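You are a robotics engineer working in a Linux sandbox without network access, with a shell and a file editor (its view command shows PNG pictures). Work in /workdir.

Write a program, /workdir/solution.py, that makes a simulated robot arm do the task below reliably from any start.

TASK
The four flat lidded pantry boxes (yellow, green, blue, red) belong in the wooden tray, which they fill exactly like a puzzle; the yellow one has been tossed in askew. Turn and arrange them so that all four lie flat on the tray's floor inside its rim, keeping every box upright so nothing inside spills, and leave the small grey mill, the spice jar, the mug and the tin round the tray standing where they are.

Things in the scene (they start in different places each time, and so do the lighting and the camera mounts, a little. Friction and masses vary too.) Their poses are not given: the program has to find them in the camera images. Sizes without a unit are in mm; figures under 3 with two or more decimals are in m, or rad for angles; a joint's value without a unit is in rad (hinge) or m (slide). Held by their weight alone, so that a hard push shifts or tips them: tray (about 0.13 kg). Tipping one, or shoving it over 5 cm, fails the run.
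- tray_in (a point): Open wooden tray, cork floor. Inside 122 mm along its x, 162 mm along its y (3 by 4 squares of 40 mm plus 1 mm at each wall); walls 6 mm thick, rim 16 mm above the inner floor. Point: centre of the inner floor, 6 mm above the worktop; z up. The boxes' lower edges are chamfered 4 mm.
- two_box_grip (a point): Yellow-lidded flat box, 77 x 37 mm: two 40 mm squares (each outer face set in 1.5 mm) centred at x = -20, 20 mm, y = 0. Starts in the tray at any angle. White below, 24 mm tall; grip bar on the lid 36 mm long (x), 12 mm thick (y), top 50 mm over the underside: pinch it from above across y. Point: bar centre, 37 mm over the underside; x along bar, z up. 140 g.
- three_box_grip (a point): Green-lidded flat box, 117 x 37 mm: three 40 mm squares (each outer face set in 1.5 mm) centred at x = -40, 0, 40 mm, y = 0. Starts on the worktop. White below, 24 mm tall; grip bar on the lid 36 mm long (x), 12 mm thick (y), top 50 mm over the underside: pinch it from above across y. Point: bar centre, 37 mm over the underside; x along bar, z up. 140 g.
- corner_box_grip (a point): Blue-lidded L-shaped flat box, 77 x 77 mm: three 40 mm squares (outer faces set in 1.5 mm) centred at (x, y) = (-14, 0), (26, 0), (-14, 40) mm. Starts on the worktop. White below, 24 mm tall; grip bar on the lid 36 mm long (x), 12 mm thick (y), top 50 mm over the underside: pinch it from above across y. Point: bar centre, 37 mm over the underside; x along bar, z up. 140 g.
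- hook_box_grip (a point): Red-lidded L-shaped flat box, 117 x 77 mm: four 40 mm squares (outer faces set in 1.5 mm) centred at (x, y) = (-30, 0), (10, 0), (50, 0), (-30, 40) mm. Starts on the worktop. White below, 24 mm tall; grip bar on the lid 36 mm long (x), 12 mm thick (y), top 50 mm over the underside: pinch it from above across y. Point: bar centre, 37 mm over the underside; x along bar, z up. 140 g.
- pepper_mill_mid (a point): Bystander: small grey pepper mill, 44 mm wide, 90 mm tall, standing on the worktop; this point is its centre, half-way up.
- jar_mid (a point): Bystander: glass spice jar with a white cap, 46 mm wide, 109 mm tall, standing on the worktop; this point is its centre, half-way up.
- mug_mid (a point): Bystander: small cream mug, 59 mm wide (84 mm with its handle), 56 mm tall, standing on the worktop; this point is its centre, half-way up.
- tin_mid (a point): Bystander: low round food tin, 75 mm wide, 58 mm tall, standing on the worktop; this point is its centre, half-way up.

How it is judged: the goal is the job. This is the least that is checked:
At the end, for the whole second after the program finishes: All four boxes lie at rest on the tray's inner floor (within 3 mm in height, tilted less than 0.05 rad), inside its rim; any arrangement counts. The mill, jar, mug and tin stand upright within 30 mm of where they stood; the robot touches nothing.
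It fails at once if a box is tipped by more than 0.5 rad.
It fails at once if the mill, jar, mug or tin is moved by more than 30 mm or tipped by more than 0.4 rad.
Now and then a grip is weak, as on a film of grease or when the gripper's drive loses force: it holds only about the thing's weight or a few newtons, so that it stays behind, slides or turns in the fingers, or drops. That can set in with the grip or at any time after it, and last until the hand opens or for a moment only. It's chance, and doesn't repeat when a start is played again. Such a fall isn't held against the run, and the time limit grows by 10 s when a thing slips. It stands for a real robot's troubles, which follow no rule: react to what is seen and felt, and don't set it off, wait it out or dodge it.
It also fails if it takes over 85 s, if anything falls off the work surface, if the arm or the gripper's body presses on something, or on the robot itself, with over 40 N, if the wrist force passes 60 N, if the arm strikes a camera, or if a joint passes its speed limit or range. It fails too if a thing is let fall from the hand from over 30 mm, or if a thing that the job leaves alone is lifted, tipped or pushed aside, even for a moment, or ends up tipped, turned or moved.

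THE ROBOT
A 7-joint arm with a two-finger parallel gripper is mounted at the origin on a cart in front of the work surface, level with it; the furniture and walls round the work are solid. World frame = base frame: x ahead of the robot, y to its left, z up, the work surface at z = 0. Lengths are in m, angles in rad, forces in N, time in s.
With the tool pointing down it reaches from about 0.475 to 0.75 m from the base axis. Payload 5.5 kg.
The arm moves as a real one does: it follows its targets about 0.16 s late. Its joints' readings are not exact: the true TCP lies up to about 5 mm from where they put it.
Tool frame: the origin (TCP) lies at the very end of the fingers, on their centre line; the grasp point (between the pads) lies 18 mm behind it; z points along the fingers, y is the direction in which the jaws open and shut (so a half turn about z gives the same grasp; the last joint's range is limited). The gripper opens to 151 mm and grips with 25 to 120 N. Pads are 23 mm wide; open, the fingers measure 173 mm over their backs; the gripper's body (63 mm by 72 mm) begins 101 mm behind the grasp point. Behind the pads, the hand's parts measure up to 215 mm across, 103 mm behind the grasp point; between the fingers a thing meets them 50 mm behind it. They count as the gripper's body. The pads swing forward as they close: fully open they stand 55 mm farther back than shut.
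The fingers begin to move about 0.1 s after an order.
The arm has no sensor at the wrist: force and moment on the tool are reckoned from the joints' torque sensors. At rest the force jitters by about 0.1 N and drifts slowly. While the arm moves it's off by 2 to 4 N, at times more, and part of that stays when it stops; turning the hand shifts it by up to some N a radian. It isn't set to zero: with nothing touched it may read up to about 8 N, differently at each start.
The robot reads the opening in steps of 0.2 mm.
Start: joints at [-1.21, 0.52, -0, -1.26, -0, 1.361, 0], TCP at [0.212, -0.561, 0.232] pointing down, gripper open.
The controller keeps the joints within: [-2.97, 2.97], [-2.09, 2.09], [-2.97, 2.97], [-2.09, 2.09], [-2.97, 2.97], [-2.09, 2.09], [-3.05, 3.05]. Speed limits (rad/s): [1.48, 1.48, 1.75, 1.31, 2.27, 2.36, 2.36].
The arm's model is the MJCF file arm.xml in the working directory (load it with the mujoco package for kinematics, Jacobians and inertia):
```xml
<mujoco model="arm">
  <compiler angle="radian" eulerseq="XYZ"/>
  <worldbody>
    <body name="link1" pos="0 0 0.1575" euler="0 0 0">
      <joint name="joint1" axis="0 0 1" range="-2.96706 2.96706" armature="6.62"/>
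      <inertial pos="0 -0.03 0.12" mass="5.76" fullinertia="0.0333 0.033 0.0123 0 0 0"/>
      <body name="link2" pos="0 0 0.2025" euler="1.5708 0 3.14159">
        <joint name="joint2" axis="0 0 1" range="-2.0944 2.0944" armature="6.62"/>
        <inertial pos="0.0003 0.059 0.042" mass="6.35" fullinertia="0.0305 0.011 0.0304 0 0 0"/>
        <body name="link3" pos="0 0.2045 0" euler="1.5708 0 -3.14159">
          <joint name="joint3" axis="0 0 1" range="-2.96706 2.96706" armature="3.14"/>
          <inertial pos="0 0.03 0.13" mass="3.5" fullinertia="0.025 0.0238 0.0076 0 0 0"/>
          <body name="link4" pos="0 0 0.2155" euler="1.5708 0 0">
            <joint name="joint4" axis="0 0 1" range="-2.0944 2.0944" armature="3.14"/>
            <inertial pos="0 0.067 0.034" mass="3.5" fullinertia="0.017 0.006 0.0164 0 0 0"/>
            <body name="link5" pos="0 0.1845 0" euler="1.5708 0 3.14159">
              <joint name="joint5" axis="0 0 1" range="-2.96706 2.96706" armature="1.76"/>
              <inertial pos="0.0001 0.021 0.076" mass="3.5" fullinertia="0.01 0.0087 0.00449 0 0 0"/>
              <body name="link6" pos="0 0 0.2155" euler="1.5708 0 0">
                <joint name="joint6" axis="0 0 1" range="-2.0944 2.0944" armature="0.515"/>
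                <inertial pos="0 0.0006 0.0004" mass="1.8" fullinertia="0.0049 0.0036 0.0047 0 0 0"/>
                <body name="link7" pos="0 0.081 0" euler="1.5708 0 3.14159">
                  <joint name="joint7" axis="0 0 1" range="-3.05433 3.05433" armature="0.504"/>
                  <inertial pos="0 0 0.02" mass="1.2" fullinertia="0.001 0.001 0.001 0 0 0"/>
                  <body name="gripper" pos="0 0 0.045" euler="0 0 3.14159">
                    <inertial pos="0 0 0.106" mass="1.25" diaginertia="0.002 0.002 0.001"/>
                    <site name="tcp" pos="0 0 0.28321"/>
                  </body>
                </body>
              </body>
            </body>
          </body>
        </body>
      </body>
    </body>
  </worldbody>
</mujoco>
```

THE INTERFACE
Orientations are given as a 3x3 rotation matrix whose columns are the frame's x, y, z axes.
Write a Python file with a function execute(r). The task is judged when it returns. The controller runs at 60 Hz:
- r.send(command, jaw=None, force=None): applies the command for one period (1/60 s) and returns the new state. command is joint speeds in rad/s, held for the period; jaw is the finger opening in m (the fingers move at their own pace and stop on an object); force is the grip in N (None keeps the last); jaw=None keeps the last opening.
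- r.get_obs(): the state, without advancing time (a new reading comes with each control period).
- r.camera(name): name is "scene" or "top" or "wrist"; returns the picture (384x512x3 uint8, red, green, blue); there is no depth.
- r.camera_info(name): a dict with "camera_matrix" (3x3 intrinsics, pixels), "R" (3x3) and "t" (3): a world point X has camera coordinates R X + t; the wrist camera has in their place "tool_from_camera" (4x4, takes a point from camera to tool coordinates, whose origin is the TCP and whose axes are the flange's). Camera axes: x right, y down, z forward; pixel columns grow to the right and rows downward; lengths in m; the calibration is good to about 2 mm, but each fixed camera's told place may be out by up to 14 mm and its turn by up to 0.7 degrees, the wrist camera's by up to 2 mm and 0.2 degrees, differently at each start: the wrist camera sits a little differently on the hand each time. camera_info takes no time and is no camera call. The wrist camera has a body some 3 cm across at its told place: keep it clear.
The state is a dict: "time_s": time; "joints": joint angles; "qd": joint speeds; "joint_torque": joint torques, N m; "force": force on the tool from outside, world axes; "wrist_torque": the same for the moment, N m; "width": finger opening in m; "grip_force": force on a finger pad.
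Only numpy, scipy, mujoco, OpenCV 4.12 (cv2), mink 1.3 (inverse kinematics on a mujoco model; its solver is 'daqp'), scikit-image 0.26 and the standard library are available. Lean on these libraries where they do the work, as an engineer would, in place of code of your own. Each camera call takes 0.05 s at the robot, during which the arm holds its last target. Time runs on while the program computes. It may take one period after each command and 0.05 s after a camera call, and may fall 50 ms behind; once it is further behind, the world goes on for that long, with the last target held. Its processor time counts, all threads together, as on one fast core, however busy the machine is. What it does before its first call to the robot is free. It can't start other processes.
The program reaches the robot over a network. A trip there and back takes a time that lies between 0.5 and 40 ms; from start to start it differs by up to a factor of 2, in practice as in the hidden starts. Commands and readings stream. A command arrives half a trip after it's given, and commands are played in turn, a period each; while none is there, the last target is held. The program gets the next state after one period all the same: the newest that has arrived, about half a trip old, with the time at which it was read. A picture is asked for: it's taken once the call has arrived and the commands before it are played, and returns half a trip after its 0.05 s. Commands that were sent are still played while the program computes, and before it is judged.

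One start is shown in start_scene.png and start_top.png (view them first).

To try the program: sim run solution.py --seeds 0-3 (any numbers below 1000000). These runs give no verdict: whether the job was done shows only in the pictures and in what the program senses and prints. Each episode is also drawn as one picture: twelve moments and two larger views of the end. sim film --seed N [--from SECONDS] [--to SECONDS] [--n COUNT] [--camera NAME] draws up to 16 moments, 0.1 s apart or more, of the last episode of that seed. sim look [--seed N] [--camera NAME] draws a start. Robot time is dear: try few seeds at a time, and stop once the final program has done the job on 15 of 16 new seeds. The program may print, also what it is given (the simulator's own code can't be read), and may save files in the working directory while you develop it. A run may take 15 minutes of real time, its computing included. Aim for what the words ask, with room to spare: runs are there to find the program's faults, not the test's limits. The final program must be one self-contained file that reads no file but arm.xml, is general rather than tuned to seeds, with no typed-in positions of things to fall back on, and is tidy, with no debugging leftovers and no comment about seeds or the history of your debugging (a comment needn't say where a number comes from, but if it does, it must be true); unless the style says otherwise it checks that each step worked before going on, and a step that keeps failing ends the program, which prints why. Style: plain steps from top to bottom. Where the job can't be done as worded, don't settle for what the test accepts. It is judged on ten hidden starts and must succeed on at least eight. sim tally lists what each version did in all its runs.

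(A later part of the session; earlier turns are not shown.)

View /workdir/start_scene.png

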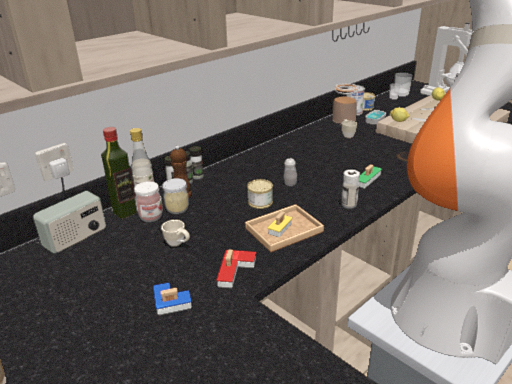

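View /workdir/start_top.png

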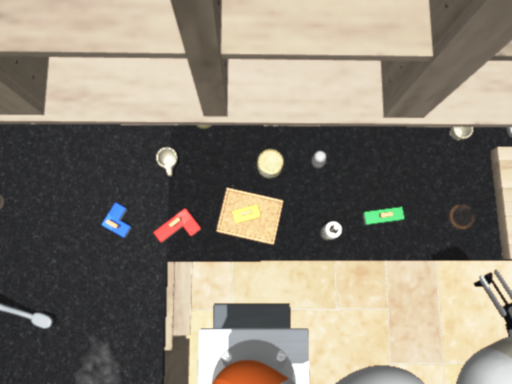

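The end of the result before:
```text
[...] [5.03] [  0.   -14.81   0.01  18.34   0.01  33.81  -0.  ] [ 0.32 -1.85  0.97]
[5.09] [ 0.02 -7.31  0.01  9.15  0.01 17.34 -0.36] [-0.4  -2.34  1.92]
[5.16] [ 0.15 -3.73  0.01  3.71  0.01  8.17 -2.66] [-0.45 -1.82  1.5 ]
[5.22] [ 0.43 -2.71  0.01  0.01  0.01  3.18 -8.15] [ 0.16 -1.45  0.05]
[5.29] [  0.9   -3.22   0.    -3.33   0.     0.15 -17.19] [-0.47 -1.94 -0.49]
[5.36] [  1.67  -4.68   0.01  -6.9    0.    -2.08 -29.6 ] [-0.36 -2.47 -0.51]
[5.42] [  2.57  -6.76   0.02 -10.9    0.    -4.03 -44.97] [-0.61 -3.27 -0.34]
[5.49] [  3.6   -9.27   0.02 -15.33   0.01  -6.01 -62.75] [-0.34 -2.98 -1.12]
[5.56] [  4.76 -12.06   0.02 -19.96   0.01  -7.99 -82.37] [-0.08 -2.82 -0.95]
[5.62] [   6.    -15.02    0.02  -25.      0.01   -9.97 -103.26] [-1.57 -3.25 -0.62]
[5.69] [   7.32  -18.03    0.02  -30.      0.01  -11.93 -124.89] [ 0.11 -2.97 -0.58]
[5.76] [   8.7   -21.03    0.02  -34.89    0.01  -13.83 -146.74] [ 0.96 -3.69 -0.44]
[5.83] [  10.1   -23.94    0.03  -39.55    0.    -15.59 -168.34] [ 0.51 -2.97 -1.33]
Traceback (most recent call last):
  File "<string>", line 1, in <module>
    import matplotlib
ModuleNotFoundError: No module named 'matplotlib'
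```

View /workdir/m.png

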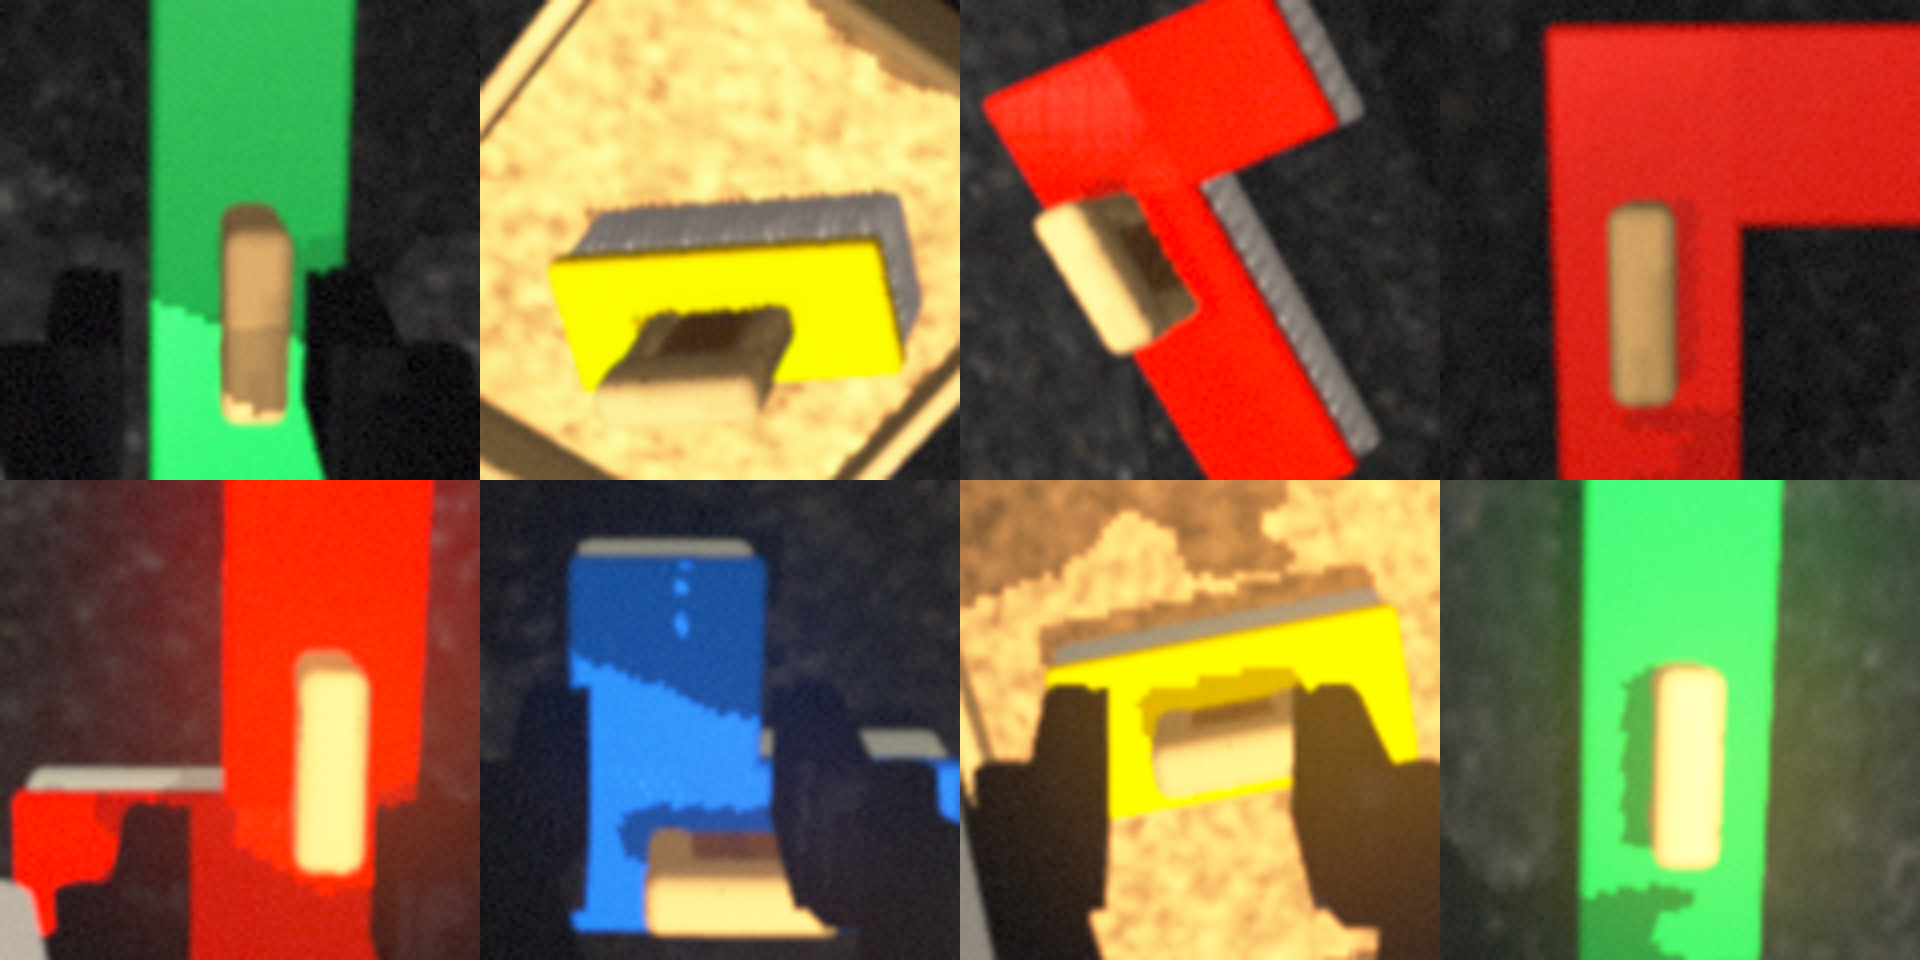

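```bash
cd /workdir; cat > solution.py <<'E'
"""Pack four flat pantry boxes into the wooden tray.

The top camera gives the rough layout. Exact poses come from fitting the known outlines to
wrist pictures. Before a box is lowered, box and tray are measured in one picture, so that
the errors of the camera mount and of the joint readings cancel.

Poses are 4x4 matrices. A box's origin is on its underside, below the middle of its bar;
the tray's is the centre of its inner floor.
"""
import itertools

import cv2
import mink
import mujoco
import numpy as np
from scipy.interpolate import CubicSpline
from scipy.ndimage import gaussian_filter1d, map_coordinates
from scipy.optimize import least_squares
from scipy.spatial.transform import Rotation

# The things: centres of the boxes' squares and anticlockwise outlines in mm, heights in m.
SQUARES = {
    "yellow": [(-20, 0), (20, 0)],
    "green": [(-40, 0), (0, 0), (40, 0)],
    "blue": [(-14, 0), (26, 0), (-14, 40)],
    "red": [(-30, 0), (10, 0), (50, 0), (-30, 40)],
}
OUTLINES = {
    "yellow": [(-38.5, -18.5), (38.5, -18.5), (38.5, 18.5), (-38.5, 18.5)],
    "green": [(-58.5, -18.5), (58.5, -18.5), (58.5, 18.5), (-58.5, 18.5)],
    "blue": [(-32.5, -18.5), (44.5, -18.5), (44.5, 18.5), (4.5, 18.5), (4.5, 58.5), (-32.5, 58.5)],
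    "red": [(-48.5, -18.5), (68.5, -18.5), (68.5, 18.5), (-11.5, 18.5), (-11.5, 58.5), (-48.5, 58.5)],
    "bar": [(-18, -6), (18, -6), (18, 6), (-18, 6)],
    "tray": [(-67, -87), (67, -87), (67, 87), (-67, 87)],
}
LID_TOP, BAR_MID, BAR_TOP = 0.024, 0.037, 0.050
TRAY_FLOOR, RIM_TOP = 0.006, 0.016
JAR_TOP = 0.109

# Colours: OpenCV hue, its tolerance and least saturation; RGB weights that make a thing stand out.
HUES = {"yellow": (28, 6, 175), "green": (68, 16, 90), "blue": (108, 14, 110),
        "red": (0, 8, 140), "tray": (20, 13, 50)}
CONTRAST = {"yellow": (0, 1, -1), "green": (-1, 1, 0), "blue": (-1, 0, 1),
            "red": (1, -1, 0), "tray": (1, 0, -0.5)}

# The robot and the room it has.
DT = 1 / 60
SPEED_LIMITS = np.array([1.48, 1.48, 1.75, 1.31, 2.27, 2.36, 2.36])
WRIST_RANGE = 2.85
MIN_REACH = 0.408     # nearer than this the elbow meets its limit
MAX_X = 0.515         # keeps the arm's wrist in front of the wall shelf
WORK_AREA = np.array([(0.35, -0.58), (0.70, 0.58)])
LOOK_Z = 0.15         # the empty hand looks and travels at this height
GRIP_Z = 0.031        # fingertips over the box's underside
JAW_OPEN, GRIP_FORCE, TOUCH_FORCE = 0.028, 60, 5.0
MAX_TRIES = 5


class Failure(Exception):
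    """The job cannot go on."""


class Setback(Exception):
    """A step did not work, and the box has to be found and picked up again."""


# ---------------------------------------------------------------- geometry

def pose(x, y, z, yaw=0.0):
    c, s = np.cos(yaw), np.sin(yaw)
    return np.array([[c, -s, 0, x], [s, c, 0, y], [0, 0, 1, z], [0, 0, 0, 1]])


def tool_pose(x, y, z, yaw):
    return pose(x, y, z, yaw) @ np.diag([1.0, -1, -1, 1])


def apply(T, points):
    return np.asarray(points) @ T[:3, :3].T + T[:3, 3]


def yaw_of(T):
    return np.arctan2(T[1, 0], T[0, 0])


def tilt_of(T):
    return np.arccos(min(1.0, abs(T[2, 2])))


def wrap(angle, period=2 * np.pi):
    return (angle + period / 2) % period - period / 2


def symmetry(name):
    """The least turn after which a box looks the same."""
    return np.pi if len(OUTLINES[name]) == 4 else 2 * np.pi


def corners(name, z):
    return np.array([(x / 1000, y / 1000, z) for x, y in OUTLINES[name]])


def distance_to_segment(points, a, b):
    along = np.clip((points - a) @ (b - a) / max((b - a) @ (b - a), 1e-9), 0, 1)
    return np.linalg.norm(points - a - along[:, None] * (b - a), axis=1)


# ---------------------------------------------------------------- vision

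class View:
    """A picture with its calibration and a mask of what is hidden in it."""

    def __init__(self, image, matrix, world_from_camera):
        self.image, self.matrix, self.pose = image, matrix, world_from_camera
        self.inverse = np.linalg.inv(world_from_camera)
        self.hidden = np.zeros(image.shape[:2], np.uint8)

    def project(self, points):
        p = apply(self.inverse, points) @ self.matrix.T
        return p[:, :2] / p[:, 2:]

    def on_plane(self, pixels, z):
        rays = np.c_[pixels, np.ones(len(pixels))] @ (self.pose[:3, :3] @ np.linalg.inv(self.matrix)).T
        return self.pose[:2, 3] + rays[:, :2] * (z - self.pose[2, 3]) / rays[:, 2:]

    def silhouette(self, points):
        hull = cv2.convexHull(np.rint(self.project(points)).astype(np.int32))
        return cv2.fillConvexPoly(np.zeros_like(self.hidden), hull, 1)

    def hide_block(self, T, xs, ys, zs):
        self.hidden |= self.silhouette(apply(T, list(itertools.product(xs, ys, zs))))

    def hide_box(self, name, T):
        for x, y in np.array(SQUARES[name]) / 1000:
            self.hide_block(T, (x - 0.021, x + 0.021), (y - 0.021, y + 0.021), (0, LID_TOP))


def top_view(r):
    info = r.camera_info("top")
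    camera_from_world = np.r_[np.c_[info["R"], info["t"]], [[0, 0, 0, 1]]]
    view = View(r.camera("top"), info["camera_matrix"], np.linalg.inv(camera_from_world))
    view.hidden = 1 - view.silhouette(list(itertools.product(*WORK_AREA.T, [0])))
    return view


def wrist_view(r, tool, width):
    info = r.camera_info("wrist")
    view = View(r.camera("wrist"), info["camera_matrix"], tool @ info["tool_from_camera"])
    half = width / 2
    view.hide_block(tool, (-0.015, 0.015), (-half - 0.018, half + 0.018), (-0.05, 0.002))    # pads
    view.hide_block(tool, (-0.08, 0.022), (-half - 0.048, half + 0.048), (-0.12, -0.045))    # links
    return view


def rough_pose(view, name, z):
    """Level pose at height z that covers the largest patch of the thing's colour, or None."""
    hue, tolerance, saturation = HUES[name]
    h, s, v = cv2.split(cv2.cvtColor(view.image, cv2.COLOR_RGB2HSV).astype(np.int16))
    mask = (abs((h - hue + 90) % 180 - 90) <= tolerance) & (s > saturation) & (v > 90) & (view.hidden == 0)
    patches = cv2.findContours(mask.astype(np.uint8), cv2.RETR_EXTERNAL, cv2.CHAIN_APPROX_SIMPLE)[0]
    if not patches:
        return None
    patch = max(patches, key=cv2.contourArea)
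    top = z + (RIM_TOP if name == "tray" else LID_TOP)
    border = view.on_plane(patch[:, 0], top).astype(np.float32)
    if cv2.contourArea(border) < 0.001:
        return None
    if name == "tray":
        centre, (a, b), degrees = cv2.minAreaRect(border * 1000)
        return pose(*np.array(centre) / 1000, z, wrap(np.radians(degrees + 90 * (a > b)), np.pi))
    pixels = cv2.findNonZero(cv2.fillPoly(np.zeros_like(view.hidden), [patch], 1))[:, 0]
    points = view.on_plane(pixels[::1 + len(pixels) // 500], top)
    squares = np.array(SQUARES[name]) / 1000

    def spill(yaw):
        local = (points - points.mean(0)) @ pose(0, 0, 0, yaw)[:2, :2] + squares.mean(0)
        return np.sum(np.maximum(abs(local[:, None] - squares).max(2).min(1) - 0.018, 0) ** 2)

    yaw = min(np.radians(np.arange(0, 360, 4)), key=spill)
    return pose(*points.mean(0), z, yaw) @ pose(*-squares.mean(0), 0)


def outline_samples(name, eye):
    """Points on a thing's outline as seen from eye, and the directions in which its colour ends."""
    if name == "tray":
        parts = [("tray", RIM_TOP, RIM_TOP, 1)]
    else:
        parts = [(name, LID_TOP, LID_TOP - 0.001, 1), ("bar", BAR_TOP - 0.002, LID_TOP + 0.001, -1)]
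    points, normals = [], []
    for part, z_turned_away, z_facing, sign in parts:
        vertices = corners(part, 0)
        for a, b in zip(vertices, np.roll(vertices, -1, 0)):
            length = np.linalg.norm(b - a)
            along = (b - a) / length
            out = np.array([along[1], -along[0], 0])
            z = z_facing if (eye - a) @ out > 0 else z_turned_away
            steps = np.linspace(0.004, length - 0.004, int(length / 0.0025))
            points += list(a + steps[:, None] * along + (0, 0, z))
            normals += [sign * out] * len(steps)
    return np.array(points), np.array(normals)


def find_edges(view, channel, points, normals, reach):
    """Steepest fall of the channel within reach pixels across each point of an outline."""
    pixels = view.project(points)
    across = view.project(points + 0.001 * normals) - pixels
    across /= np.linalg.norm(across, axis=1, keepdims=True)
    offsets = np.arange(-reach - 2, reach + 2.01, 0.125)
    lines = pixels[:, None] + offsets[:, None] * across[:, None]
    profiles = map_coordinates(channel, [lines[..., 1], lines[..., 0]], order=1, mode="nearest")
    fall = -8 * gaussian_filter1d(profiles, 6, axis=1, order=1) * (abs(offsets) <= reach)
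    edges = pixels + offsets[fall.argmax(1), None] * across
    visible = map_coordinates(view.hidden, pixels.T[::-1], order=0, cval=1) == 0
    return edges, across, visible, visible & (fall.max(1) > 7)


def fit_pose(view, name, guess, z_sigma, tilt_sigma):
    """Fit a thing's outline to the picture's edges. Returns the pose and the share that matches.

    The sigmas say how far height and tilt may be expected to differ from the guess.
    """
    channel = view.image.astype(np.float32) @ np.float32(CONTRAST[name])
    sigmas = np.array([0.02, 0.02, z_sigma, tilt_sigma, tilt_sigma, 0.3, 0.2])

    def moved(x):
        T = guess.copy()
        T[:3, :3] = Rotation.from_rotvec(x[3:6] * sigmas[3:6]).as_matrix() @ guess[:3, :3]
        T[:3, 3] += x[:3] * sigmas[:3]
        return T

    def misses(x):
        glare = x[6] * sigmas[6]    # pixels by which a bright thing looks larger than it is
        return np.sum((view.project(apply(moved(x), points)) - edges) * across, axis=1)[found] + glare

    x = np.zeros(7)
    for reach in (9, 5, 2.5, 2):
        T = moved(x)
        points, normals = outline_samples(name, apply(np.linalg.inv(T), view.pose[:3, 3]))
        edges, across, visible, found = find_edges(view, channel, apply(T, points), normals @ T[:3, :3].T, reach)
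        if found.sum() < 12:
            return guess, 0.0
        for _ in range(2):
            weights = 1 / np.hypot(1, misses(x) / (reach / 4))
            x = least_squares(lambda x: np.r_[weights * misses(x), 0.7 * x], x, method="lm", ftol=1e-3).x
    return moved(x), np.sum(abs(misses(x)) < 1) / visible.sum()
E
cat > tv.py <<'E'
from solution import *
import pickle,glob,time
np.set_printoptions(precision=1,suppress=True,linewidth=150)
class R:
    def __init__(s,d): s.d=d
    def camera(s,n): return s.d[2]
    def camera_info(s,n): return s.d[3]
def f(T): return np.r_[T[:3,3]*1e3,np.degrees(Rotation.from_matrix(T[:3,:3]).as_euler('xyz'))]
for fn in sorted(glob.glob('d/p1_*')):
    D,L,P=pickle.load(open(fn,'rb'));v=top_view(R(D[0]))
    for n in HUES:
        T=rough_pose(v,n,0);print(n,None if T is None else f(T))
    for d in D[2:]:
        v=wrist_view(R(d),d[4],.03)
        for n in [d[0]]+['yellow']*(d[0]=='tray'):
            t=time.time();g=rough_pose(v,n,.006*(d[0]=='tray'));t1=time.time()
            if g is None: continue
            T,q=fit_pose(v,n,g,.01,.003);t2=time.time();U,p=fit_pose(v,n,g,.02,.2)
            print(n.ljust(7),f(g)[[0,1,5]],f(T),round(q,2),f(U),round(p,2),'%.3f %.3f'%(t1-t,t2-t1))
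E
python3 tv.py
```

```text
yellow None
green [ 472.9 -404.5    0.     0.     0.    84. ]
blue [ 449.9 -223.8    0.     0.     0.   124. ]
red [ 433.2  233.1    0.     0.     0.  -160. ]
tray [470.9  18.1   0.    0.    0.   -7.9]
green   [ 483.2 -400.7   84. ] [ 482.5 -408.1    1.1    0.    -0.    84.2] 0.97 [ 482.5 -407.7   -0.4    0.4   -1.    84.2] 0.97 0.010 0.015
green   [ 484.3 -390.7   84. ] [ 484.3 -390.7    0.     0.     0.    84.2] 0.63 [ 484.2 -390.9   -0.5    0.3    0.1   84.2] 0.62 0.010 0.014
green   [ 486.5 -373.5  -96. ] [ 486.1 -372.3    0.9    0.    -0.   -95.9] 0.34 [ 486.  -373.     1.4    0.2   -0.1  -95.9] 0.34 0.009 0.013
blue    [ 455.4 -228.3  124. ] [ 455.2 -226.6    1.9    0.     0.   123.9] 0.97 [ 455.1 -226.8    1.3    0.5    0.5  124. ] 0.97 0.010 0.013
blue    [ 456.5 -230.4  120. ] [ 455.3 -226.9    1.3   -0.     0.   123.8] 0.96 [ 455.7 -227.6   -0.3    0.3    2.2  123.7] 0.97 0.010 0.014
blue    [ 458.  -254.8   72. ] [ 457.2 -256.2   -1.9    0.    -0.    69.7] 0.07 [ 455.  -262.    13.9    3.2   14.1   72.9] 0.09 0.010 0.014
tray    [474.7  17.6  -7.5] [475.2  17.7   7.1   0.    0.   -7.5] 1.0 [475.2  17.7   7.2  -0.1   0.2  -7.5] 1.0 0.001 0.015
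yellow  [466.6  15.8  36. ] [465.1  15.3   3.4  -0.1   0.   37.5] 0.97 [465.2  15.1   1.9  -0.8  -0.4  37.5] 0.99 0.008 0.013
tray    [ 244.9 -161.2  -16.7] [ 252.6 -152.7    3.6   -0.     0.    -2.8] 0.15 [ 246.  -140.8    4.7  -27.3   -7.1   26.7] 0.38 0.001 0.017
yellow  [467.8  17.7  36. ] [467.5  16.5   3.3   0.   -0.   37.2] 0.9 [467.7  16.8   2.1   0.7  -1.1  37.3] 0.91 0.008 0.013
tray    [480.6  48.7  82.6] [480.6  48.7   6.    0.    0.   82.6] 0.0 [480.6  48.7   6.    0.    0.   82.6] 0.0 0.001 0.003
yellow  [476.8  29.9   4. ] [469.8  24.2  -9.4  -0.   -0.   14.4] 0.1 [468.3  27.7 -13.1  -3.1  20.6  -8. ] 0.05 0.008 0.013
tray    [461.7  22.9  -7.8] [459.4  23.1   7.8   0.   -0.   -7.6] 0.5 [461.1  22.9   7.9  -0.2  -0.2  -7.6] 0.5 0.001 0.015
yellow  [462.4  17.7  36. ] [466.6  18.5   4.1   0.    0.   36.8] 0.86 [466.4  18.4   3.4   0.3   1.1  36.6] 0.84 0.008 0.013
tray    [483.4  16.8  -7.4] [475.2  17.9   7.5   0.    0.   -7.5] 0.99 [475.3  17.5  13.1   7.3   0.2  -7.6] 1.0 0.001 0.015
yellow  [476.9  21.3  36. ] [471.2  21.1   0.2  -0.    0.   37.6] 0.62 [468.6  19.   -3.9  -1.4   3.2  38. ] 0.64 0.008 0.013
red     [ 443.3  237.2 -164. ] [ 435.9  235.5    3.     0.     0.  -158.3] 0.98 [ 436.3  235.6    1.8    0.2    1.1 -158.3] 0.98 0.011 0.015
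red     [ 452.1  238.5 -168. ] [ 436.1  235.5    1.2    0.     0.  -158.3] 0.97 [ 436.8  235.7    0.1    0.2    1.7 -158.4] 0.97 0.011 0.016
red     [461.  222.1 -48. ] [465.5 221.1  -8.6  -0.   -0.  -54.6] 0.06 [468.1 220.5  -7.9   2.7 -20.1 -51.2] 0.09 0.011 0.015
yellow None
green [ 454.3  425.8    0.     0.     0.  -168. ]
blue [ 428.2 -208.     0.     0.     0.   -16. ]
red [ 479.2 -386.8    0.     0.     0.   -84. ]
tray [450.8  44.4   0.    0.    0.   15.3]
red     [ 486.7 -411.7  -80. ] [ 492.9 -405.     4.1    0.1    0.   -85.5] 0.96 [ 493.3 -405.1    3.3    1.    -0.4  -85.5] 0.99 0.011 0.015
red     [ 487.6 -422.1  -80. ] [ 494.5 -426.6    3.8    0.    -0.   -85.6] 0.4 [ 494.4 -422.7    3.5    0.6   -0.4  -85.6] 0.43 0.012 0.016
red     [ 482.2 -448.4  -60. ] [ 492.5 -429.5   10.3    0.    -0.   -82.5] 0.18 [ 482.2 -448.4    0.     0.     0.   -60. ] 0.0 0.012 0.016
blue    [ 440.5 -221.7  -16. ] [ 439.8 -229.6    3.4    0.     0.   -16.7] 0.9 [ 439.4 -229.8    3.3   -0.6    0.8  -16.8] 0.93 0.010 0.014
blue    [ 440.4 -214.3  -16. ] [ 444.9 -213.3    3.    -0.    -0.   -16.9] 0.39 [ 448.5 -212.     2.     4.5   -8.7  -18. ] 0.43 0.010 0.014
tray    [458.1  21.7  14.9] [460.9  28.8   8.4   0.    0.   15.3] 1.0 [460.9  28.7   8.6   0.2   0.3  15.3] 0.99 0.001 0.016
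yellow  [ 459.1   25.4 -168. ] [ 457.6   25.2    6.    -0.     0.  -168.7] 0.97 [ 457.8   25.5    5.1   -0.6    0.9 -168.6] 0.97 0.008 0.012
tray    [470.   36.3  14.7] [462.9  25.6   8.9  -0.    0.   15.3] 0.99 [463.7  27.    9.7 -18.   -9.6  14.7] 0.77 0.001 0.017
yellow  [ 459.9   22.3 -168. ] [ 460.    21.7    5.3    0.     0.  -168.7] 0.92 [ 460.    21.7    5.6    0.2    0.1 -168.6] 0.92 0.008 0.013
tray    [255.2 -73.4 -17.3] [255.2 -73.4   6.    0.    0.  -17.3] 0.0 [255.2 -73.4   6.    0.    0.  -17.3] 0.0 0.001 0.003
tray    [304.5  18.6  -0.6] [304.5  18.6   6.    0.    0.   -0.6] 0.0 [304.5  18.6   6.    0.    0.   -0.6] 0.0 0.001 0.003
yellow  [ 442.8   22.  -164. ] [ 437.7   18.4    4.3    0.     0.  -168.1] 0.54 [ 439.8   18.1    3.2    1.4    4.3 -167.7] 0.53 0.008 0.013
tray    [478.4  27.2   2.4] [461.1  28.9   8.6  -0.    0.   15.3] 0.99 [461.2  28.9   8.8  -0.4   0.   15.3] 0.99 0.001 0.017
yellow  [ 464.3   26.2 -168. ] [ 457.4   25.3    7.1   -0.     0.  -168.6] 0.96 [ 457.9   25.5    5.7   -0.2    1.5 -168.6] 0.96 0.008 0.012
green   [ 468.3  412.1 -168. ] [ 463.5  410.9    4.4   -0.1    0.  -166.3] 0.96 [ 464.6  411.6   -0.5   -2.     3.1 -166.1] 0.97 0.009 0.013
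green   [ 479.   413.6 -168. ] [ 481.2  414.9    1.8   -0.1   -0.  -166.3] 0.62 [ 479.1  414.8   -0.    -1.6    0.3 -166.3] 0.64 0.009 0.014
green   [497.7 415.6 116. ] [505.5 418.7  33.5   0.   -0.  104. ] 0.1 [503.5 419.9  34.4   4.4   0.1 103.9] 0.12 0.010 0.015
```

```bash
cd /workdir; python3 - <<'E'
s=open('solution.py').read()
def rep(a,b):
    global s
    assert s.count(a)==1,a
    s=s.replace(a,b)
rep('''WRIST_RANGE = 2.85
''','')
rep('''MAX_X = 0.515         # keeps the arm's wrist in front of the wall shelf
WORK_AREA = np.array([(0.35, -0.58), (0.70, 0.58)])''','''MAX_X = 0.51          # keeps the arm's wrist in front of the wall shelf
HAND_LENGTH = 0.409   # from the wrist's centre to the fingertips
WORK_AREA = np.array([(0.35, -0.58), (0.70, 0.58)])''')
rep('''    return pose(x, y, z, yaw) @ np.diag([1.0, -1, -1, 1])
''','''    """The hand points down, leaning only as much as keeps the wrist off the shelf."""
    T = pose(x, y, z, yaw) @ np.diag([1.0, -1, -1, 1])
    T[:3, :3] = Rotation.from_euler("y", min(0, MAX_X - x) / HAND_LENGTH).as_matrix() @ T[:3, :3]
    return T
''')
a=s.index('def distance_to_segment');b=s.index('# ---------------------------------------------------------------- vision')
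s=s[:a]+'''def squares(name, z=0.0):
    return np.array([(x / 1000, y / 1000, z) for x, y in SQUARES[name]])


def middle(name, T):
    return apply(T, squares(name, LID_TOP / 2).mean(0))


def in_work_area(points):
    return np.all((points > WORK_AREA[0]) & (points < WORK_AREA[1]), axis=-1)


'''+s[b:]
rep("for x, y in np.array(SQUARES[name]) / 1000:","for x, y, _ in squares(name):")
rep('''    view = View(r.camera("top"), info["camera_matrix"], np.linalg.inv(camera_from_world))
    view.hidden = 1 - view.silhouette(list(itertools.product(*WORK_AREA.T, [0])))
    return view
''','''    return View(r.camera("top"), info["camera_matrix"], np.linalg.inv(camera_from_world))
''')
rep('''    if not patches:
        return None
    patch = max(patches, key=cv2.contourArea)
    top = z + (RIM_TOP if name == "tray" else LID_TOP)
''','''    top = z + (RIM_TOP if name == "tray" else LID_TOP)
    patches = [p for p in patches if cv2.contourArea(p) > 50 and in_work_area(view.on_plane(p[:, 0], top).mean(0))]
    if not patches:
        return None
    patch = max(patches, key=cv2.contourArea)
''')
rep("    squares = np.array(SQUARES[name]) / 1000\n","    centres = squares(name)[:, :2]\n")
rep("+ squares.mean(0)","+ centres.mean(0)");rep("- squares).max","- centres).max");rep("*-squares.mean","*-centres.mean")
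rep("from scipy.spatial.transform","from scipy.spatial.distance import cdist\nfrom scipy.spatial.transform")
rep("MAX_TRIES = 5\n","MAX_TRIES = 5\nGOOD_MATCH, FAIR_MATCH = 0.85, 0.6    # shares of an outline that lie on edges in the picture\n")
s+='''

def fit_tray(view, guess, z_sigma):
    """The tray's pose, searched outwards from a guess, or None."""
    best, best_match = None, FAIR_MATCH
    for shift in sorted(itertools.product(0.014 * np.arange(-2, 3), repeat=2), key=np.linalg.norm):
        T, match = fit_pose(view, "tray", pose(*shift, 0) @ guess, z_sigma, 0.001)
        if match > best_match:
            best, best_match = T, match
        if match > GOOD_MATCH:
            break
    return best


def fit_box(view, name, guess):
    """Fit a box, keeping the guess's height and tilt unless the picture speaks against them."""
    kept, kept_match = fit_pose(view, name, guess, 0.0003, 0.002)
    free, free_match = fit_pose(view, name, guess, 0.015, 0.15)
    return (free, free_match) if free_match > kept_match + 0.08 else (kept, kept_match)


def search_box(view, name, guesses):
    """The best fit of a box from a series of guesses, or None."""
    best, best_match = None, FAIR_MATCH
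    for guess in guesses:
        if guess is None:
            continue
        T, match = fit_box(view, name, guess)
        if match < GOOD_MATCH:
            T, match = fit_box(view, name, T)
        if match > best_match:
            best, best_match = T, match + 0.03
        if match > GOOD_MATCH:
            break
    return best


def find_bystanders(view, tray, boxes):
    """Points (x, y) on whatever stands out from the dark worktop, other than tray and boxes."""
    view.hide_block(tray, (-0.07, 0.07), (-0.09, 0.09), (0, RIM_TOP))
    for name, T in boxes.items():
        view.hide_box(name, T)
    bright = (view.image.max(2) > 110) & (cv2.dilate(view.hidden, np.ones((5, 5))) == 0)
    bright = cv2.morphologyEx(bright.astype(np.uint8), cv2.MORPH_OPEN, np.ones((3, 3)))
    points = view.on_plane(np.argwhere(bright)[:, ::-1], 0.08)
    return points[in_work_area(points)]


# ---------------------------------------------------------------- the arm

class Arm:
    """Straight moves of the fingertips between places (x, y, z, yaw)."""

    def __init__(self, r):
        model = mujoco.MjModel.from_xml_path("arm.xml")
        self.config = mink.Configuration(model)
        self.tool_task = mink.FrameTask("tcp", "site", position_cost=1.0, orientation_cost=0.1)
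        self.elbow_task = mink.PostureTask(model, cost=[0, 0, 0.003, 0, 0, 0, 0])
        self.elbow_task.set_target(np.zeros(7))
        self.limits = [mink.ConfigurationLimit(model, min_distance_from_limits=0.02)]
        self.r, self.state = r, r.get_obs()
        self.target = self.state["joints"].copy()
        self.at = np.r_[self.tool()[:3, 3], yaw_of(self.tool())]

    def tool(self):
        self.config.update(self.state["joints"])
        return self.config.get_transform_frame_to_world("tcp", "site").as_matrix()

    def solve(self, place, joints):
        self.config.update(joints)
        self.tool_task.set_target(mink.SE3.from_matrix(tool_pose(*place)))
        for _ in range(4):
            step = mink.solve_ik(self.config, [self.tool_task, self.elbow_task], 1, "daqp", 1e-9, limits=self.limits)
            self.config.integrate_inplace(step, 1)
        if place[0] > MAX_X + 0.1 or np.linalg.norm(self.tool_task.compute_error(self.config)[:3]) > 0.004:
            raise Failure(f"{np.round(place[:3], 3)} is out of reach")
        return self.config.q.copy()

    def step(self, joints, **grip):
        self.state = self.r.send((joints - self.target) / DT, **grip)
        self.target = joints

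    def wait(self, seconds, **grip):
        for _ in range(round(seconds / DT)):
            self.step(self.target, **grip)

    def settle(self):
        for _ in range(30):
            if abs(self.state["joints"] - self.target).max() < 3e-4:
                break
            self.step(self.target)

    def move(self, goal, speed=0.4, ramp=0.4, watch=None):
        """Move to goal. If watch() turns true, spring back a little and return False."""
        start, goal = self.at, np.array(goal, float)
        knots, joints = np.linspace(0, 1, 13), [self.target]
        for share in knots[1:]:
            joints.append(self.solve(start + share * (goal - start), joints[-1]))
        path = CubicSpline(knots, joints)
        seconds = max(np.linalg.norm(goal[:3] - start[:3]) / speed,
                      np.max(abs(path(np.linspace(0, 1, 60), 1)) / (0.75 * SPEED_LIMITS)))
        pace = np.convolve(np.ones(int(seconds / DT) + 1), np.hanning(round(ramp / DT) + 2)[1:-1])
        shares = np.cumsum(pace) / pace.sum()
        for i, share in enumerate(shares):
            self.step(path(share))
            self.at = start + share * (goal - start)
            if watch and watch():
                for share in np.linspace(share, shares[max(0, i - 20)], 5)[1:]:
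                    self.step(path(share))
                self.at = start + share * (goal - start)
                return False
        return True

    def rise(self, z, speed=0.3):
        if z > self.at[2] + 0.001:
            self.move((*self.at[:2], z, self.at[3]), speed, 0.3)

    def lower(self, z, speed):
        """Go down to z, or until something is felt. Returns the height still to go."""
        self.settle()
        free = self.state["force"][2]
        self.move((*self.at[:2], z, self.at[3]), speed, 0.2, lambda: self.state["force"][2] - free > TOUCH_FORCE)
        return self.at[2] - z

    def near_yaw(self, yaw, period=2 * np.pi):
        return self.at[3] + wrap(yaw - self.at[3], period)

    def picture(self):
        return wrist_view(self.r, self.tool(), self.state["width"])

    def look_at(self, point, yaw):
        """A wrist picture with the point in the half that the fingers leave free."""
        self.rise(LOOK_Z)
        x, y = point[0] - 0.058 * np.cos(yaw), point[1] - 0.058 * np.sin(yaw)
        self.move((min(x, MAX_X + 0.04), y, LOOK_Z, yaw))
        self.settle()
        return self.picture()

    def holds_bar(self):
        return 0.009 < self.state["width"] < 0.016

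    def open(self):
        self.wait(0.35, jaw=JAW_OPEN)


# ---------------------------------------------------------------- planning

class Scene:
    """What is known of the things: poses in the world, and the boxes' slots in the tray."""

    def __init__(self, tray, boxes, bystanders):
        self.tray, self.boxes, self.bystanders = tray, boxes, bystanders
        self.slots = {}

    def slot(self, name):
        return self.tray @ self.slots[name]

    def over_tray(self, name):
        local = apply(np.linalg.inv(self.tray) @ self.boxes[name], squares(name))
        return np.any(np.all(abs(local[:, :2]) < (0.08, 0.10), axis=1))

    def seated(self, name):
        """Whether the box lies flat in its slot."""
        error = np.linalg.inv(self.slot(name)) @ self.boxes[name]
        return (abs(error[:2, 3]).max() < 0.004 and abs(wrap(yaw_of(error), symmetry(name))) < 0.07
                and tilt_of(error) < 0.07 and apply(error, corners(name, 0))[:, 2].max() < 0.008)

    def carry_height(self, name, start, goal):
        """Lowest height of the box's underside that is clear between two places (x, y, yaw) of the box."""
        swept = np.vstack([apply(pose(x, y, 0, yaw), squares(name)) for x, y, yaw in np.linspace(start, goal, 30)])
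        height = self.tray[2, 3] + LID_TOP + 0.012
        for other, T in self.boxes.items():
            bar = apply(T, corners("bar", BAR_TOP))
            if other != name and cdist(swept[:, :2], bar[:, :2]).min() < 0.045:
                height = max(height, bar[:, 2].max() + 0.015)
        if np.any(cdist(swept[:, :2], self.bystanders) < 0.055):
            height = max(height, JAR_TOP + 0.025)
        return height


def wrist_turn(T, yaw):
    """The hand's turn from the middle of its range when it is over T with that yaw."""
    return wrap(yaw - np.arctan2(T[1, 3], T[0, 3]))


def unwound_yaw(T, yaw):
    """The same yaw, give or take whole turns, within the wrist's range over T."""
    return np.arctan2(T[1, 3], T[0, 3]) + wrist_turn(T, yaw)


def choose_grip(name, box, slot):
    """Cost and yaw of the grip that needs the least turning and stays off the wrist's limits."""
    options = []
    for flip, spin in itertools.product((0, np.pi), (0, symmetry(name))):
        pick, place = wrist_turn(box, yaw_of(box) + flip), wrist_turn(slot, yaw_of(slot) + flip + spin)
        cost = abs(place - pick) + 0.5 * (abs(pick) + abs(place)) + 10 * max(0, abs(pick) - 2.7, abs(place) - 2.7)
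        options.append((cost, unwound_yaw(box, yaw_of(box) + flip)))
    return min(options)


def tilings(names, free):
    """All ways to cover the free squares (mm) with the boxes, as poses in the tray."""
    if not names:
        yield {}
        return
    name = names[0]
    for yaw in np.arange(0, symmetry(name), np.pi / 2):
        shape = np.rint(1000 * apply(pose(0, 0, 0, yaw), squares(name))[:, :2]).astype(int)
        for origin in np.array(sorted(free)) - shape[0]:
            covered = set(map(tuple, (shape + origin).tolist()))
            if covered <= free:
                for rest in tilings(names[1:], free - covered):
                    yield {name: pose(*origin / 1000, 0, yaw), **rest}


TILINGS = list(tilings(list(SQUARES), set(itertools.product((-40, 0, 40), (-60, -20, 20, 60)))))


def choose_tiling(scene):
    """The tiling whose grips are within easy reach and need the least turning."""
    def cost(tiling):
        total = 0
        for name, slot in tiling.items():
            slot = scene.tray @ slot
            beyond = max(0, slot[0, 3] - MAX_X, MIN_REACH - np.hypot(*slot[:2, 3]))
            total += 1000 * beyond + choose_grip(name, scene.boxes[name], slot)[0]
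        return total

    return min(TILINGS, key=cost)


def next_box(scene):
    """Boxes loose in the tray come first, the uppermost before the others; then the nearest."""
    def rank(name):
        if scene.over_tray(name):
            return 0, -middle(name, scene.boxes[name])[2]
        return 1, np.linalg.norm(scene.boxes[name][:2, 3] - scene.tray[:2, 3])

    return min((name for name in scene.boxes if not scene.seated(name)), key=rank, default=None)


# ---------------------------------------------------------------- steps

def survey(arm):
    """Find everything from above, then measure the tray and the yellow box from close by."""
    view = top_view(arm.r)
    boxes = {name: rough_pose(view, name, 0) for name in ("green", "blue", "red")}
    rough_tray = rough_pose(view, "tray", TRAY_FLOOR)
    for name, T in {**boxes, "tray": rough_tray}.items():
        if T is None:
            raise Failure(f"not found in the top picture: {name}")
    bystanders = find_bystanders(view, rough_tray, boxes)

    arm.wait(DT, jaw=JAW_OPEN, force=GRIP_FORCE)
    view = arm.look_at(rough_tray[:2, 3], yaw_of(rough_tray))
    tray = fit_tray(view, rough_tray, 0.005)
    if tray is None:
        raise Failure("the tray is not in the wrist picture")
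    shift = tray[:3, 3] - rough_tray[:3, 3]
    boxes = {name: pose(*shift) @ T for name, T in boxes.items()}
    yellow = search_box(view, "yellow", [rough_pose(view, "yellow", tray[2, 3])])
    boxes["yellow"] = tray if yellow is None else yellow
    return Scene(tray, boxes, bystanders + shift[:2])


def measure_box(view, scene, name):
    """Update the pose of a box that lies somewhere in the picture. Returns whether it was seen."""
    ground = scene.tray[2, 3] - (0 if scene.over_tray(name) else TRAY_FLOOR)
    guesses = (rough_pose(view, name, ground + lift) for lift in (0, 0.012, 0.024))
    last = [scene.boxes[name]]
    T = search_box(view, name, itertools.chain(*((last, guesses) if scene.seated(name) else (guesses, last))))
    if T is not None:
        scene.boxes[name] = T
    return T is not None


def find_box(arm, scene, name):
    """Measure the box with the hand above it, turned the way it will grip."""
    for _ in range(4):
        expected = middle(name, scene.boxes[name])
        yaw = choose_grip(name, scene.boxes[name], scene.slot(name))[1]
        view = arm.look_at(expected, yaw)
        if measure_box(view, scene, name):
            box = scene.boxes[name]
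            if np.linalg.norm(middle(name, box) - expected) < 0.04 and abs(wrap(yaw_of(box) - yaw, np.pi)) < 0.5:
                return
            continue
        rough = rough_pose(view, name, 0)
        if rough is None:
            arm.move((0.3, -0.4, LOOK_Z + 0.03, -0.9))    # out of the top camera's way
            arm.settle()
            rough = rough_pose(top_view(arm.r), name, 0)
        scene.boxes[name] = scene.tray if rough is None else rough
    raise Setback("it cannot be made out in the pictures")


def measure_in_hand(arm, view, name, held):
    """The box's pose in the tool frame, starting from its last one."""
    tool = arm.tool()
    slid = (pose(0, 0, -drop) @ tool @ held for drop in (0, 0.012))
    box = search_box(view, name, slid) if arm.holds_bar() else None
    return None if box is None else np.linalg.inv(tool) @ box


def put_back(arm, place):
    """Return the box to where it was gripped."""
    arm.move((*place[:2], arm.at[2], place[3]), 0.25)
    arm.lower(place[2], 0.025)
    arm.open()


def pick(arm, scene, name):
    """Grip the box by its bar. Returns its pose in the tool frame."""
    box = scene.boxes[name]
    x, y, z = apply(box, (0, 0, BAR_MID))
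    z += GRIP_Z - BAR_MID + 0.01 * tilt_of(box)
    arm.move((x, y, z + 0.03, arm.near_yaw(yaw_of(box), np.pi)), 0.25)
    if arm.lower(z, 0.04) > 0.008:
        raise Setback("the fingers met something on the way to its bar")
    arm.wait(0.45, jaw=0)
    if not arm.holds_bar():
        raise Setback("the fingers missed its bar")
    held = measure_in_hand(arm, arm.picture(), name, np.linalg.inv(arm.tool()) @ box)
    if held is None:
        raise Setback("it does not sit in the fingers as expected")
    return held


def place_over(arm, name, held, slot, height):
    """The place of the hand that has the held box over the slot, its lowest corner at that height."""
    yaw = arm.near_yaw(arm.at[3] + yaw_of(slot) - yaw_of(tool_pose(*arm.at) @ held))
    box = tool_pose(*slot[:2, 3], 0, yaw) @ held
    x, y = (slot[:3, 3] + middle(name, slot) - middle(name, box))[:2]
    return np.array([x, y, height - apply(box, corners(name, 0))[:, 2].min(), yaw])


def carry(arm, scene, name, held):
    """Lift the box and bring it over its slot, as low as the way allows."""
    def track():
        if arm.holds_bar():
            scene.boxes[name] = arm.tool() @ held

    gripped_at = arm.at
    offset = yaw_of(arm.tool() @ held) - gripped_at[3]
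    spin, yaw = min(((spin, unwound_yaw(scene.slot(name), yaw_of(scene.slot(name)) + spin - offset))
                     for spin in (0, symmetry(name))), key=lambda o: abs(o[1] - gripped_at[3]) + 0.5 * abs(o[1]))
    scene.slots[name] = scene.slots[name] @ pose(0, 0, 0, spin)
    slot = scene.slot(name)
    height = scene.carry_height(name, (*gripped_at[:2], gripped_at[3] + offset), (*slot[:2, 3], yaw + offset))
    x, y, z, _ = place_over(arm, name, held, slot, height)

    arm.rise(z, 0.15)
    arm.wait(0.1)
    lifted = measure_in_hand(arm, arm.picture(), name, held)
    if not arm.holds_bar():
        raise Setback("it stayed behind when the hand rose")
    if lifted is None or abs(apply(lifted, corners(name, 0)) - apply(held, corners(name, 0))).max() > 0.005:
        put_back(arm, gripped_at)
        raise Setback("it slid in the fingers when lifted")
    arm.move((x, y, z, yaw), 0.3, 0.55, track)
    return gripped_at


def insert(arm, scene, name, held, gripped_at):
    """Line the box up with its slot by the camera, lower it by feel and let go."""
    carry_z = arm.at[2]
    above_lids = scene.tray[2, 3] + LID_TOP + 0.006
    for nudge in ((0, 0), (0, 0), (1, 1), (-1, -1), (1, -1), (-1, 1)):
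        for attempt in range(4):
            arm.settle()
            view = arm.picture()
            if not arm.holds_bar():
                raise Setback("it dropped from the fingers")
            seen = measure_in_hand(arm, view, name, held)
            held = held if seen is None else seen
            scene.boxes[name] = arm.tool() @ held
            for other, T in scene.boxes.items():
                view.hide_box(other, T)
            tray = fit_tray(view, scene.tray, 0.0001)
            scene.tray = scene.tray if tray is None else tray
            goal = place_over(arm, name, held, scene.slot(name) @ pose(*0.0015 * np.array(nudge), 0), above_lids)
            if attempt and np.all(abs(goal - arm.at) < (0.0004, 0.0004, 0.003, 0.006)):
                break
            arm.move(goal, 0.15, 0.25)
        floor_z = arm.at[2] - (arm.at[2] - goal[2]) - above_lids + scene.tray[2, 3]
        if arm.lower(floor_z, 0.02) < 0.012:
            arm.settle()
            arm.open()
            scene.boxes[name] = scene.slot(name)
            return
        arm.rise(goal[2], 0.05)
    arm.rise(carry_z, 0.15)
    put_back(arm, gripped_at)
    scene.boxes[name] = arm.tool() @ held
    raise Setback("it does not go into its slot")


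def inspect_tray(arm, scene):
    """Measure the tray and every box in it anew."""
    for turn in (0, 0.8, 1.6):
        yaw = arm.at[3] - np.copysign(turn, arm.at[3])
        view = arm.look_at(scene.tray[:2, 3], yaw)
        tray = fit_tray(view, scene.tray, 0.0001)
        if tray is None:
            continue
        inside = [name for name in scene.boxes if scene.over_tray(name)]
        for name in inside:
            scene.boxes[name] = tray @ np.linalg.inv(scene.tray) @ scene.boxes[name]
        scene.tray = tray
        if all([measure_box(view, scene, name) for name in inside]):
            return
        if not all(scene.seated(name) for name in inside):
            return    # a loose box may cover the others; they are checked once it is in its slot
    raise Failure("the tray and its boxes cannot be made out")


def execute(r):
    arm = Arm(r)
    try:
        scene = survey(arm)
        scene.slots = dict(choose_tiling(scene))
        tries = dict.fromkeys(SQUARES, 0)
        while name := next_box(scene):
            tries[name] += 1
            if tries[name] > MAX_TRIES:
                raise Failure(f"the {name} box is not in its slot after {MAX_TRIES} tries")
            try:
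                find_box(arm, scene, name)
                if not scene.seated(name):
                    held = pick(arm, scene, name)
                    gripped_at = carry(arm, scene, name, held)
                    insert(arm, scene, name, held, gripped_at)
            except Setback as setback:
                print(f"{arm.state['time_s']:.1f} s, {name} box: {setback}")
                arm.open()
            if scene.over_tray(name):
                inspect_tray(arm, scene)
        print(f"All four boxes lie in the tray after {arm.state['time_s']:.1f} s.")
    except Failure as failure:
        print(f"Stopped: {failure}.")
'''
open('solution.py','w').write(s)
E
cat > wrap.txt <<'E'

# ---- development logging
import pickle
_exec=execute; _L=[]; _I=[]; _P=[]; _A=[None]
def _f(T): return np.round(np.r_[T[:3,3]*1e3,np.degrees(Rotation.from_matrix(T[:3,:3]).as_euler('xyz'))],1)
def _p(*a): _P.append((_L[-1][0] if _L else 0,)+a)
class _R:
    def __init__(s,r): s.r=r; s.get_obs=r.get_obs; s.camera_info=r.camera_info
    def send(s,*a,**k):
        o=s.r.send(*a,**k); _L.append(np.r_[o['time_s'],o['joints'],o['force'],o['width'],o['grip_force']]); return o
    def camera(s,n):
        i=s.r.camera(n); _I.append((n,i,s.r.camera_info(n),_L[-1] if _L else None)); return i
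_fp=fit_pose
def fit_pose(v,n,g,zs,ts):
    T,m=_fp(v,n,g,zs,ts); _p('  fit',len(_I)-1,n,zs,_f(T),round(float(m),2)); return T,m
_mh=measure_in_hand
def measure_in_hand(a,v,n,h):
    T=_mh(a,v,n,h); _p('held',n,None if T is None else _f(np.diag([1,-1,-1,1])@T),a.state['width'],round(a.state['grip_force'])); return T
_it=inspect_tray
def inspect_tray(a,s):
    _it(a,s); _p('tray',_f(s.tray))
    for n in s.boxes:
        if s.over_tray(n): _p('   err',n,_f(np.linalg.inv(s.slot(n))@s.boxes[n]),bool(s.seated(n)))
_lo=Arm.lower
def _lower(a,z,v):
    i=len(_L); x=_lo(a,z,v); F=np.array(_L[i:])[:,8:11]; _p('lower',np.round(a.at,4),'left',round(x*1e3,1),'F',np.round(np.ptp(F,axis=0),1)); return x
Arm.lower=_lower
def execute(r):
    np.set_printoptions(suppress=True,linewidth=160)
    try: _exec(_R(r))
    finally:
        k='/workdir/d/r%d'%abs(r.camera_info('top')['t'][0]*1e6); print(k)
        open(k+'.txt','w').write('\n'.join('%.2f '%p[0]+' '.join(map(str,p[1:])) for p in _P)+'\n'); pickle.dump((np.array(_L),_I),open(k+'.pk','wb'))
E
cat solution.py wrap.txt > dev.py; time sim run dev.py --seeds 1; cat d/r*.txt
```

```text
seed 1: ran (31.39 s, 0.46 s of it while the program computed)
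  peaks (forces smoothed over 0.04 s; joint_speed as a share of its limit): {'wrist_N': 33.88, 'joint_speed': 0.59}
  printed:
    6.5 s, yellow box: the fingers missed its bar
    11.9 s, yellow box: the fingers missed its bar
    17.3 s, yellow box: the fingers missed its bar
    22.6 s, yellow box: the fingers missed its bar
    28.0 s, yellow box: the fingers missed its bar
    Stopped: the yellow box is not in its slot after 5 tries.
    /workdir/d/r20492
seed 1 drawn, picture: /workdir/pics/film_4_1.png
1 run
2.88   fit 1 tray 0.005 [457.8  39.5   8.2  -0.    0.   15.3] 0.69
2.88   fit 1 tray 0.005 [436.3  44.2   6.    0.    0.   15.3] 0.0
2.88   fit 1 tray 0.005 [453.   25.8   8.3  -0.    0.   15.3] 0.66
2.88   fit 1 tray 0.005 [452.6  58.7   8.2  -0.   -0.   15.3] 0.47
2.88   fit 1 tray 0.005 [457.9  39.5   8.2  -0.    0.   15.3] 0.7
2.88   fit 1 tray 0.005 [430.1  19.5   8.4   0.    0.   15.3] 0.52
2.88   fit 1 tray 0.005 [443.8  60.3   6.2   0.   -0.   15.3] 0.21
2.88   fit 1 tray 0.005 [461.   28.    8.3  -0.    0.   15.3] 0.99
2.88   fit 1 yellow 0.0003 [ 457.9   24.6    8.2   -0.     0.  -168.7] 0.92
2.88   fit 1 yellow 0.015 [ 458.1   24.6    5.3   -0.7    0.9 -168.6] 0.95
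3.89   fit 2 yellow 0.0003 [ 457.7   24.7    8.2   -0.     0.  -168.7] 1.0
3.89   fit 2 yellow 0.015 [ 457.8   24.9    6.9   -0.3    0.4 -168.7] 1.0
6.08 lower [0.4577 0.0247 0.0392 0.197 ] left 0.0 F [3.7 2.9 2.7]
8.49   fit 3 tray 0.0001 [461.1  28.    8.3  -0.    0.   15.3] 0.99
8.49   fit 3 yellow 0.0003 [ 458.    25.4    8.2   -0.     0.  -168.6] 1.0
8.49   fit 3 yellow 0.015 [ 458.1   25.6    6.7   -0.5    0.6 -168.6] 1.0
8.49 tray [461.1  28.    8.3  -0.    0.   15.3]
8.49    err yellow [ 16.3 -61.8  -0.1  -0.    0.  176.1] False
9.25   fit 4 yellow 0.0003 [ 458.    25.3    8.2   -0.     0.  -168.5] 1.0
9.25   fit 4 yellow 0.015 [ 458.    25.5    6.6   -0.4    0.3 -168.6] 1.0
11.44 lower [0.458  0.0253 0.0392 0.2   ] left 0.0 F [3.1 3.1 3.6]
13.88   fit 5 tray 0.0001 [461.1  28.    8.3  -0.    0.   15.3] 1.0
13.88   fit 5 yellow 0.0003 [ 458.1   25.9    8.2    0.    -0.  -168.3] 0.98
13.88   fit 5 yellow 0.015 [ 458.    25.9    5.9   -0.3    0.2 -168.3] 1.0
13.88 tray [461.1  28.    8.3  -0.    0.   15.3]
13.88    err yellow [ 16.5 -61.2  -0.1  -0.    0.  176.5] False
14.65   fit 6 yellow 0.0003 [ 458.    25.9    8.2   -0.     0.  -168.4] 1.0
14.65   fit 6 yellow 0.015 [ 458.    26.     6.7   -0.3    0.4 -168.4] 1.0
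16.83 lower [0.458  0.0259 0.0392 0.2026] left 0.0 F [3.2 2.8 3.7]
19.25   fit 7 tray 0.0001 [461.1  28.    8.3  -0.    0.   15.3] 0.99
19.25   fit 7 yellow 0.0003 [ 457.7   26.5    8.3    0.    -0.  -168.3] 1.0
19.25   fit 7 yellow 0.015 [ 457.7   26.5    7.5   -0.1    0.1 -168.3] 1.0
19.25 tray [461.1  28.    8.3  -0.    0.   15.3]
19.25    err yellow [ 16.3 -60.5  -0.   -0.    0.  176.4] False
20.02   fit 8 yellow 0.0003 [ 457.6   26.5    8.2   -0.     0.  -168.3] 1.0
20.02   fit 8 yellow 0.015 [ 457.7   26.6    6.7   -0.4    0.4 -168.3] 1.0
22.20 lower [0.4576 0.0265 0.0392 0.2048] left 0.0 F [3.4 2.8 4.1]
24.62   fit 9 tray 0.0001 [461.1  28.    8.3  -0.    0.   15.3] 0.99
24.62   fit 9 yellow 0.0003 [ 457.3   27.1    8.3    0.     0.  -168.1] 0.99
24.62   fit 9 yellow 0.015 [ 457.4   27.2    7.5   -0.2    0.4 -168.1] 1.0
24.62 tray [461.1  28.    8.3  -0.    0.   15.3]
24.62    err yellow [ 16.2 -59.9  -0.   -0.    0.  176.6] False
25.38   fit 10 yellow 0.0003 [ 457.3   27.1    8.2   -0.     0.  -168.2] 1.0
25.38   fit 10 yellow 0.015 [ 457.3   27.2    6.7   -0.3    0.4 -168.2] 1.0
27.55 lower [0.4573 0.0271 0.0392 0.2068] left 0.0 F [3.2 3.1 2.7]
29.97   fit 11 tray 0.0001 [461.1  28.    8.3  -0.1   0.   15.3] 0.99
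29.97   fit 11 yellow 0.0003 [ 457.4   27.7    8.3   -0.     0.  -167.9] 1.0
29.97   fit 11 yellow 0.015 [ 457.5   27.8    8.1   -0.1    0.4 -167.9] 1.0
29.97 tray [461.1  28.    8.3  -0.1   0.   15.3]
29.97    err yellow [ 16.4 -59.3   0.   -0.1   0.  176.8] False

real	0m23.437s
user	0m0.020s
sys	0m0.004s
```

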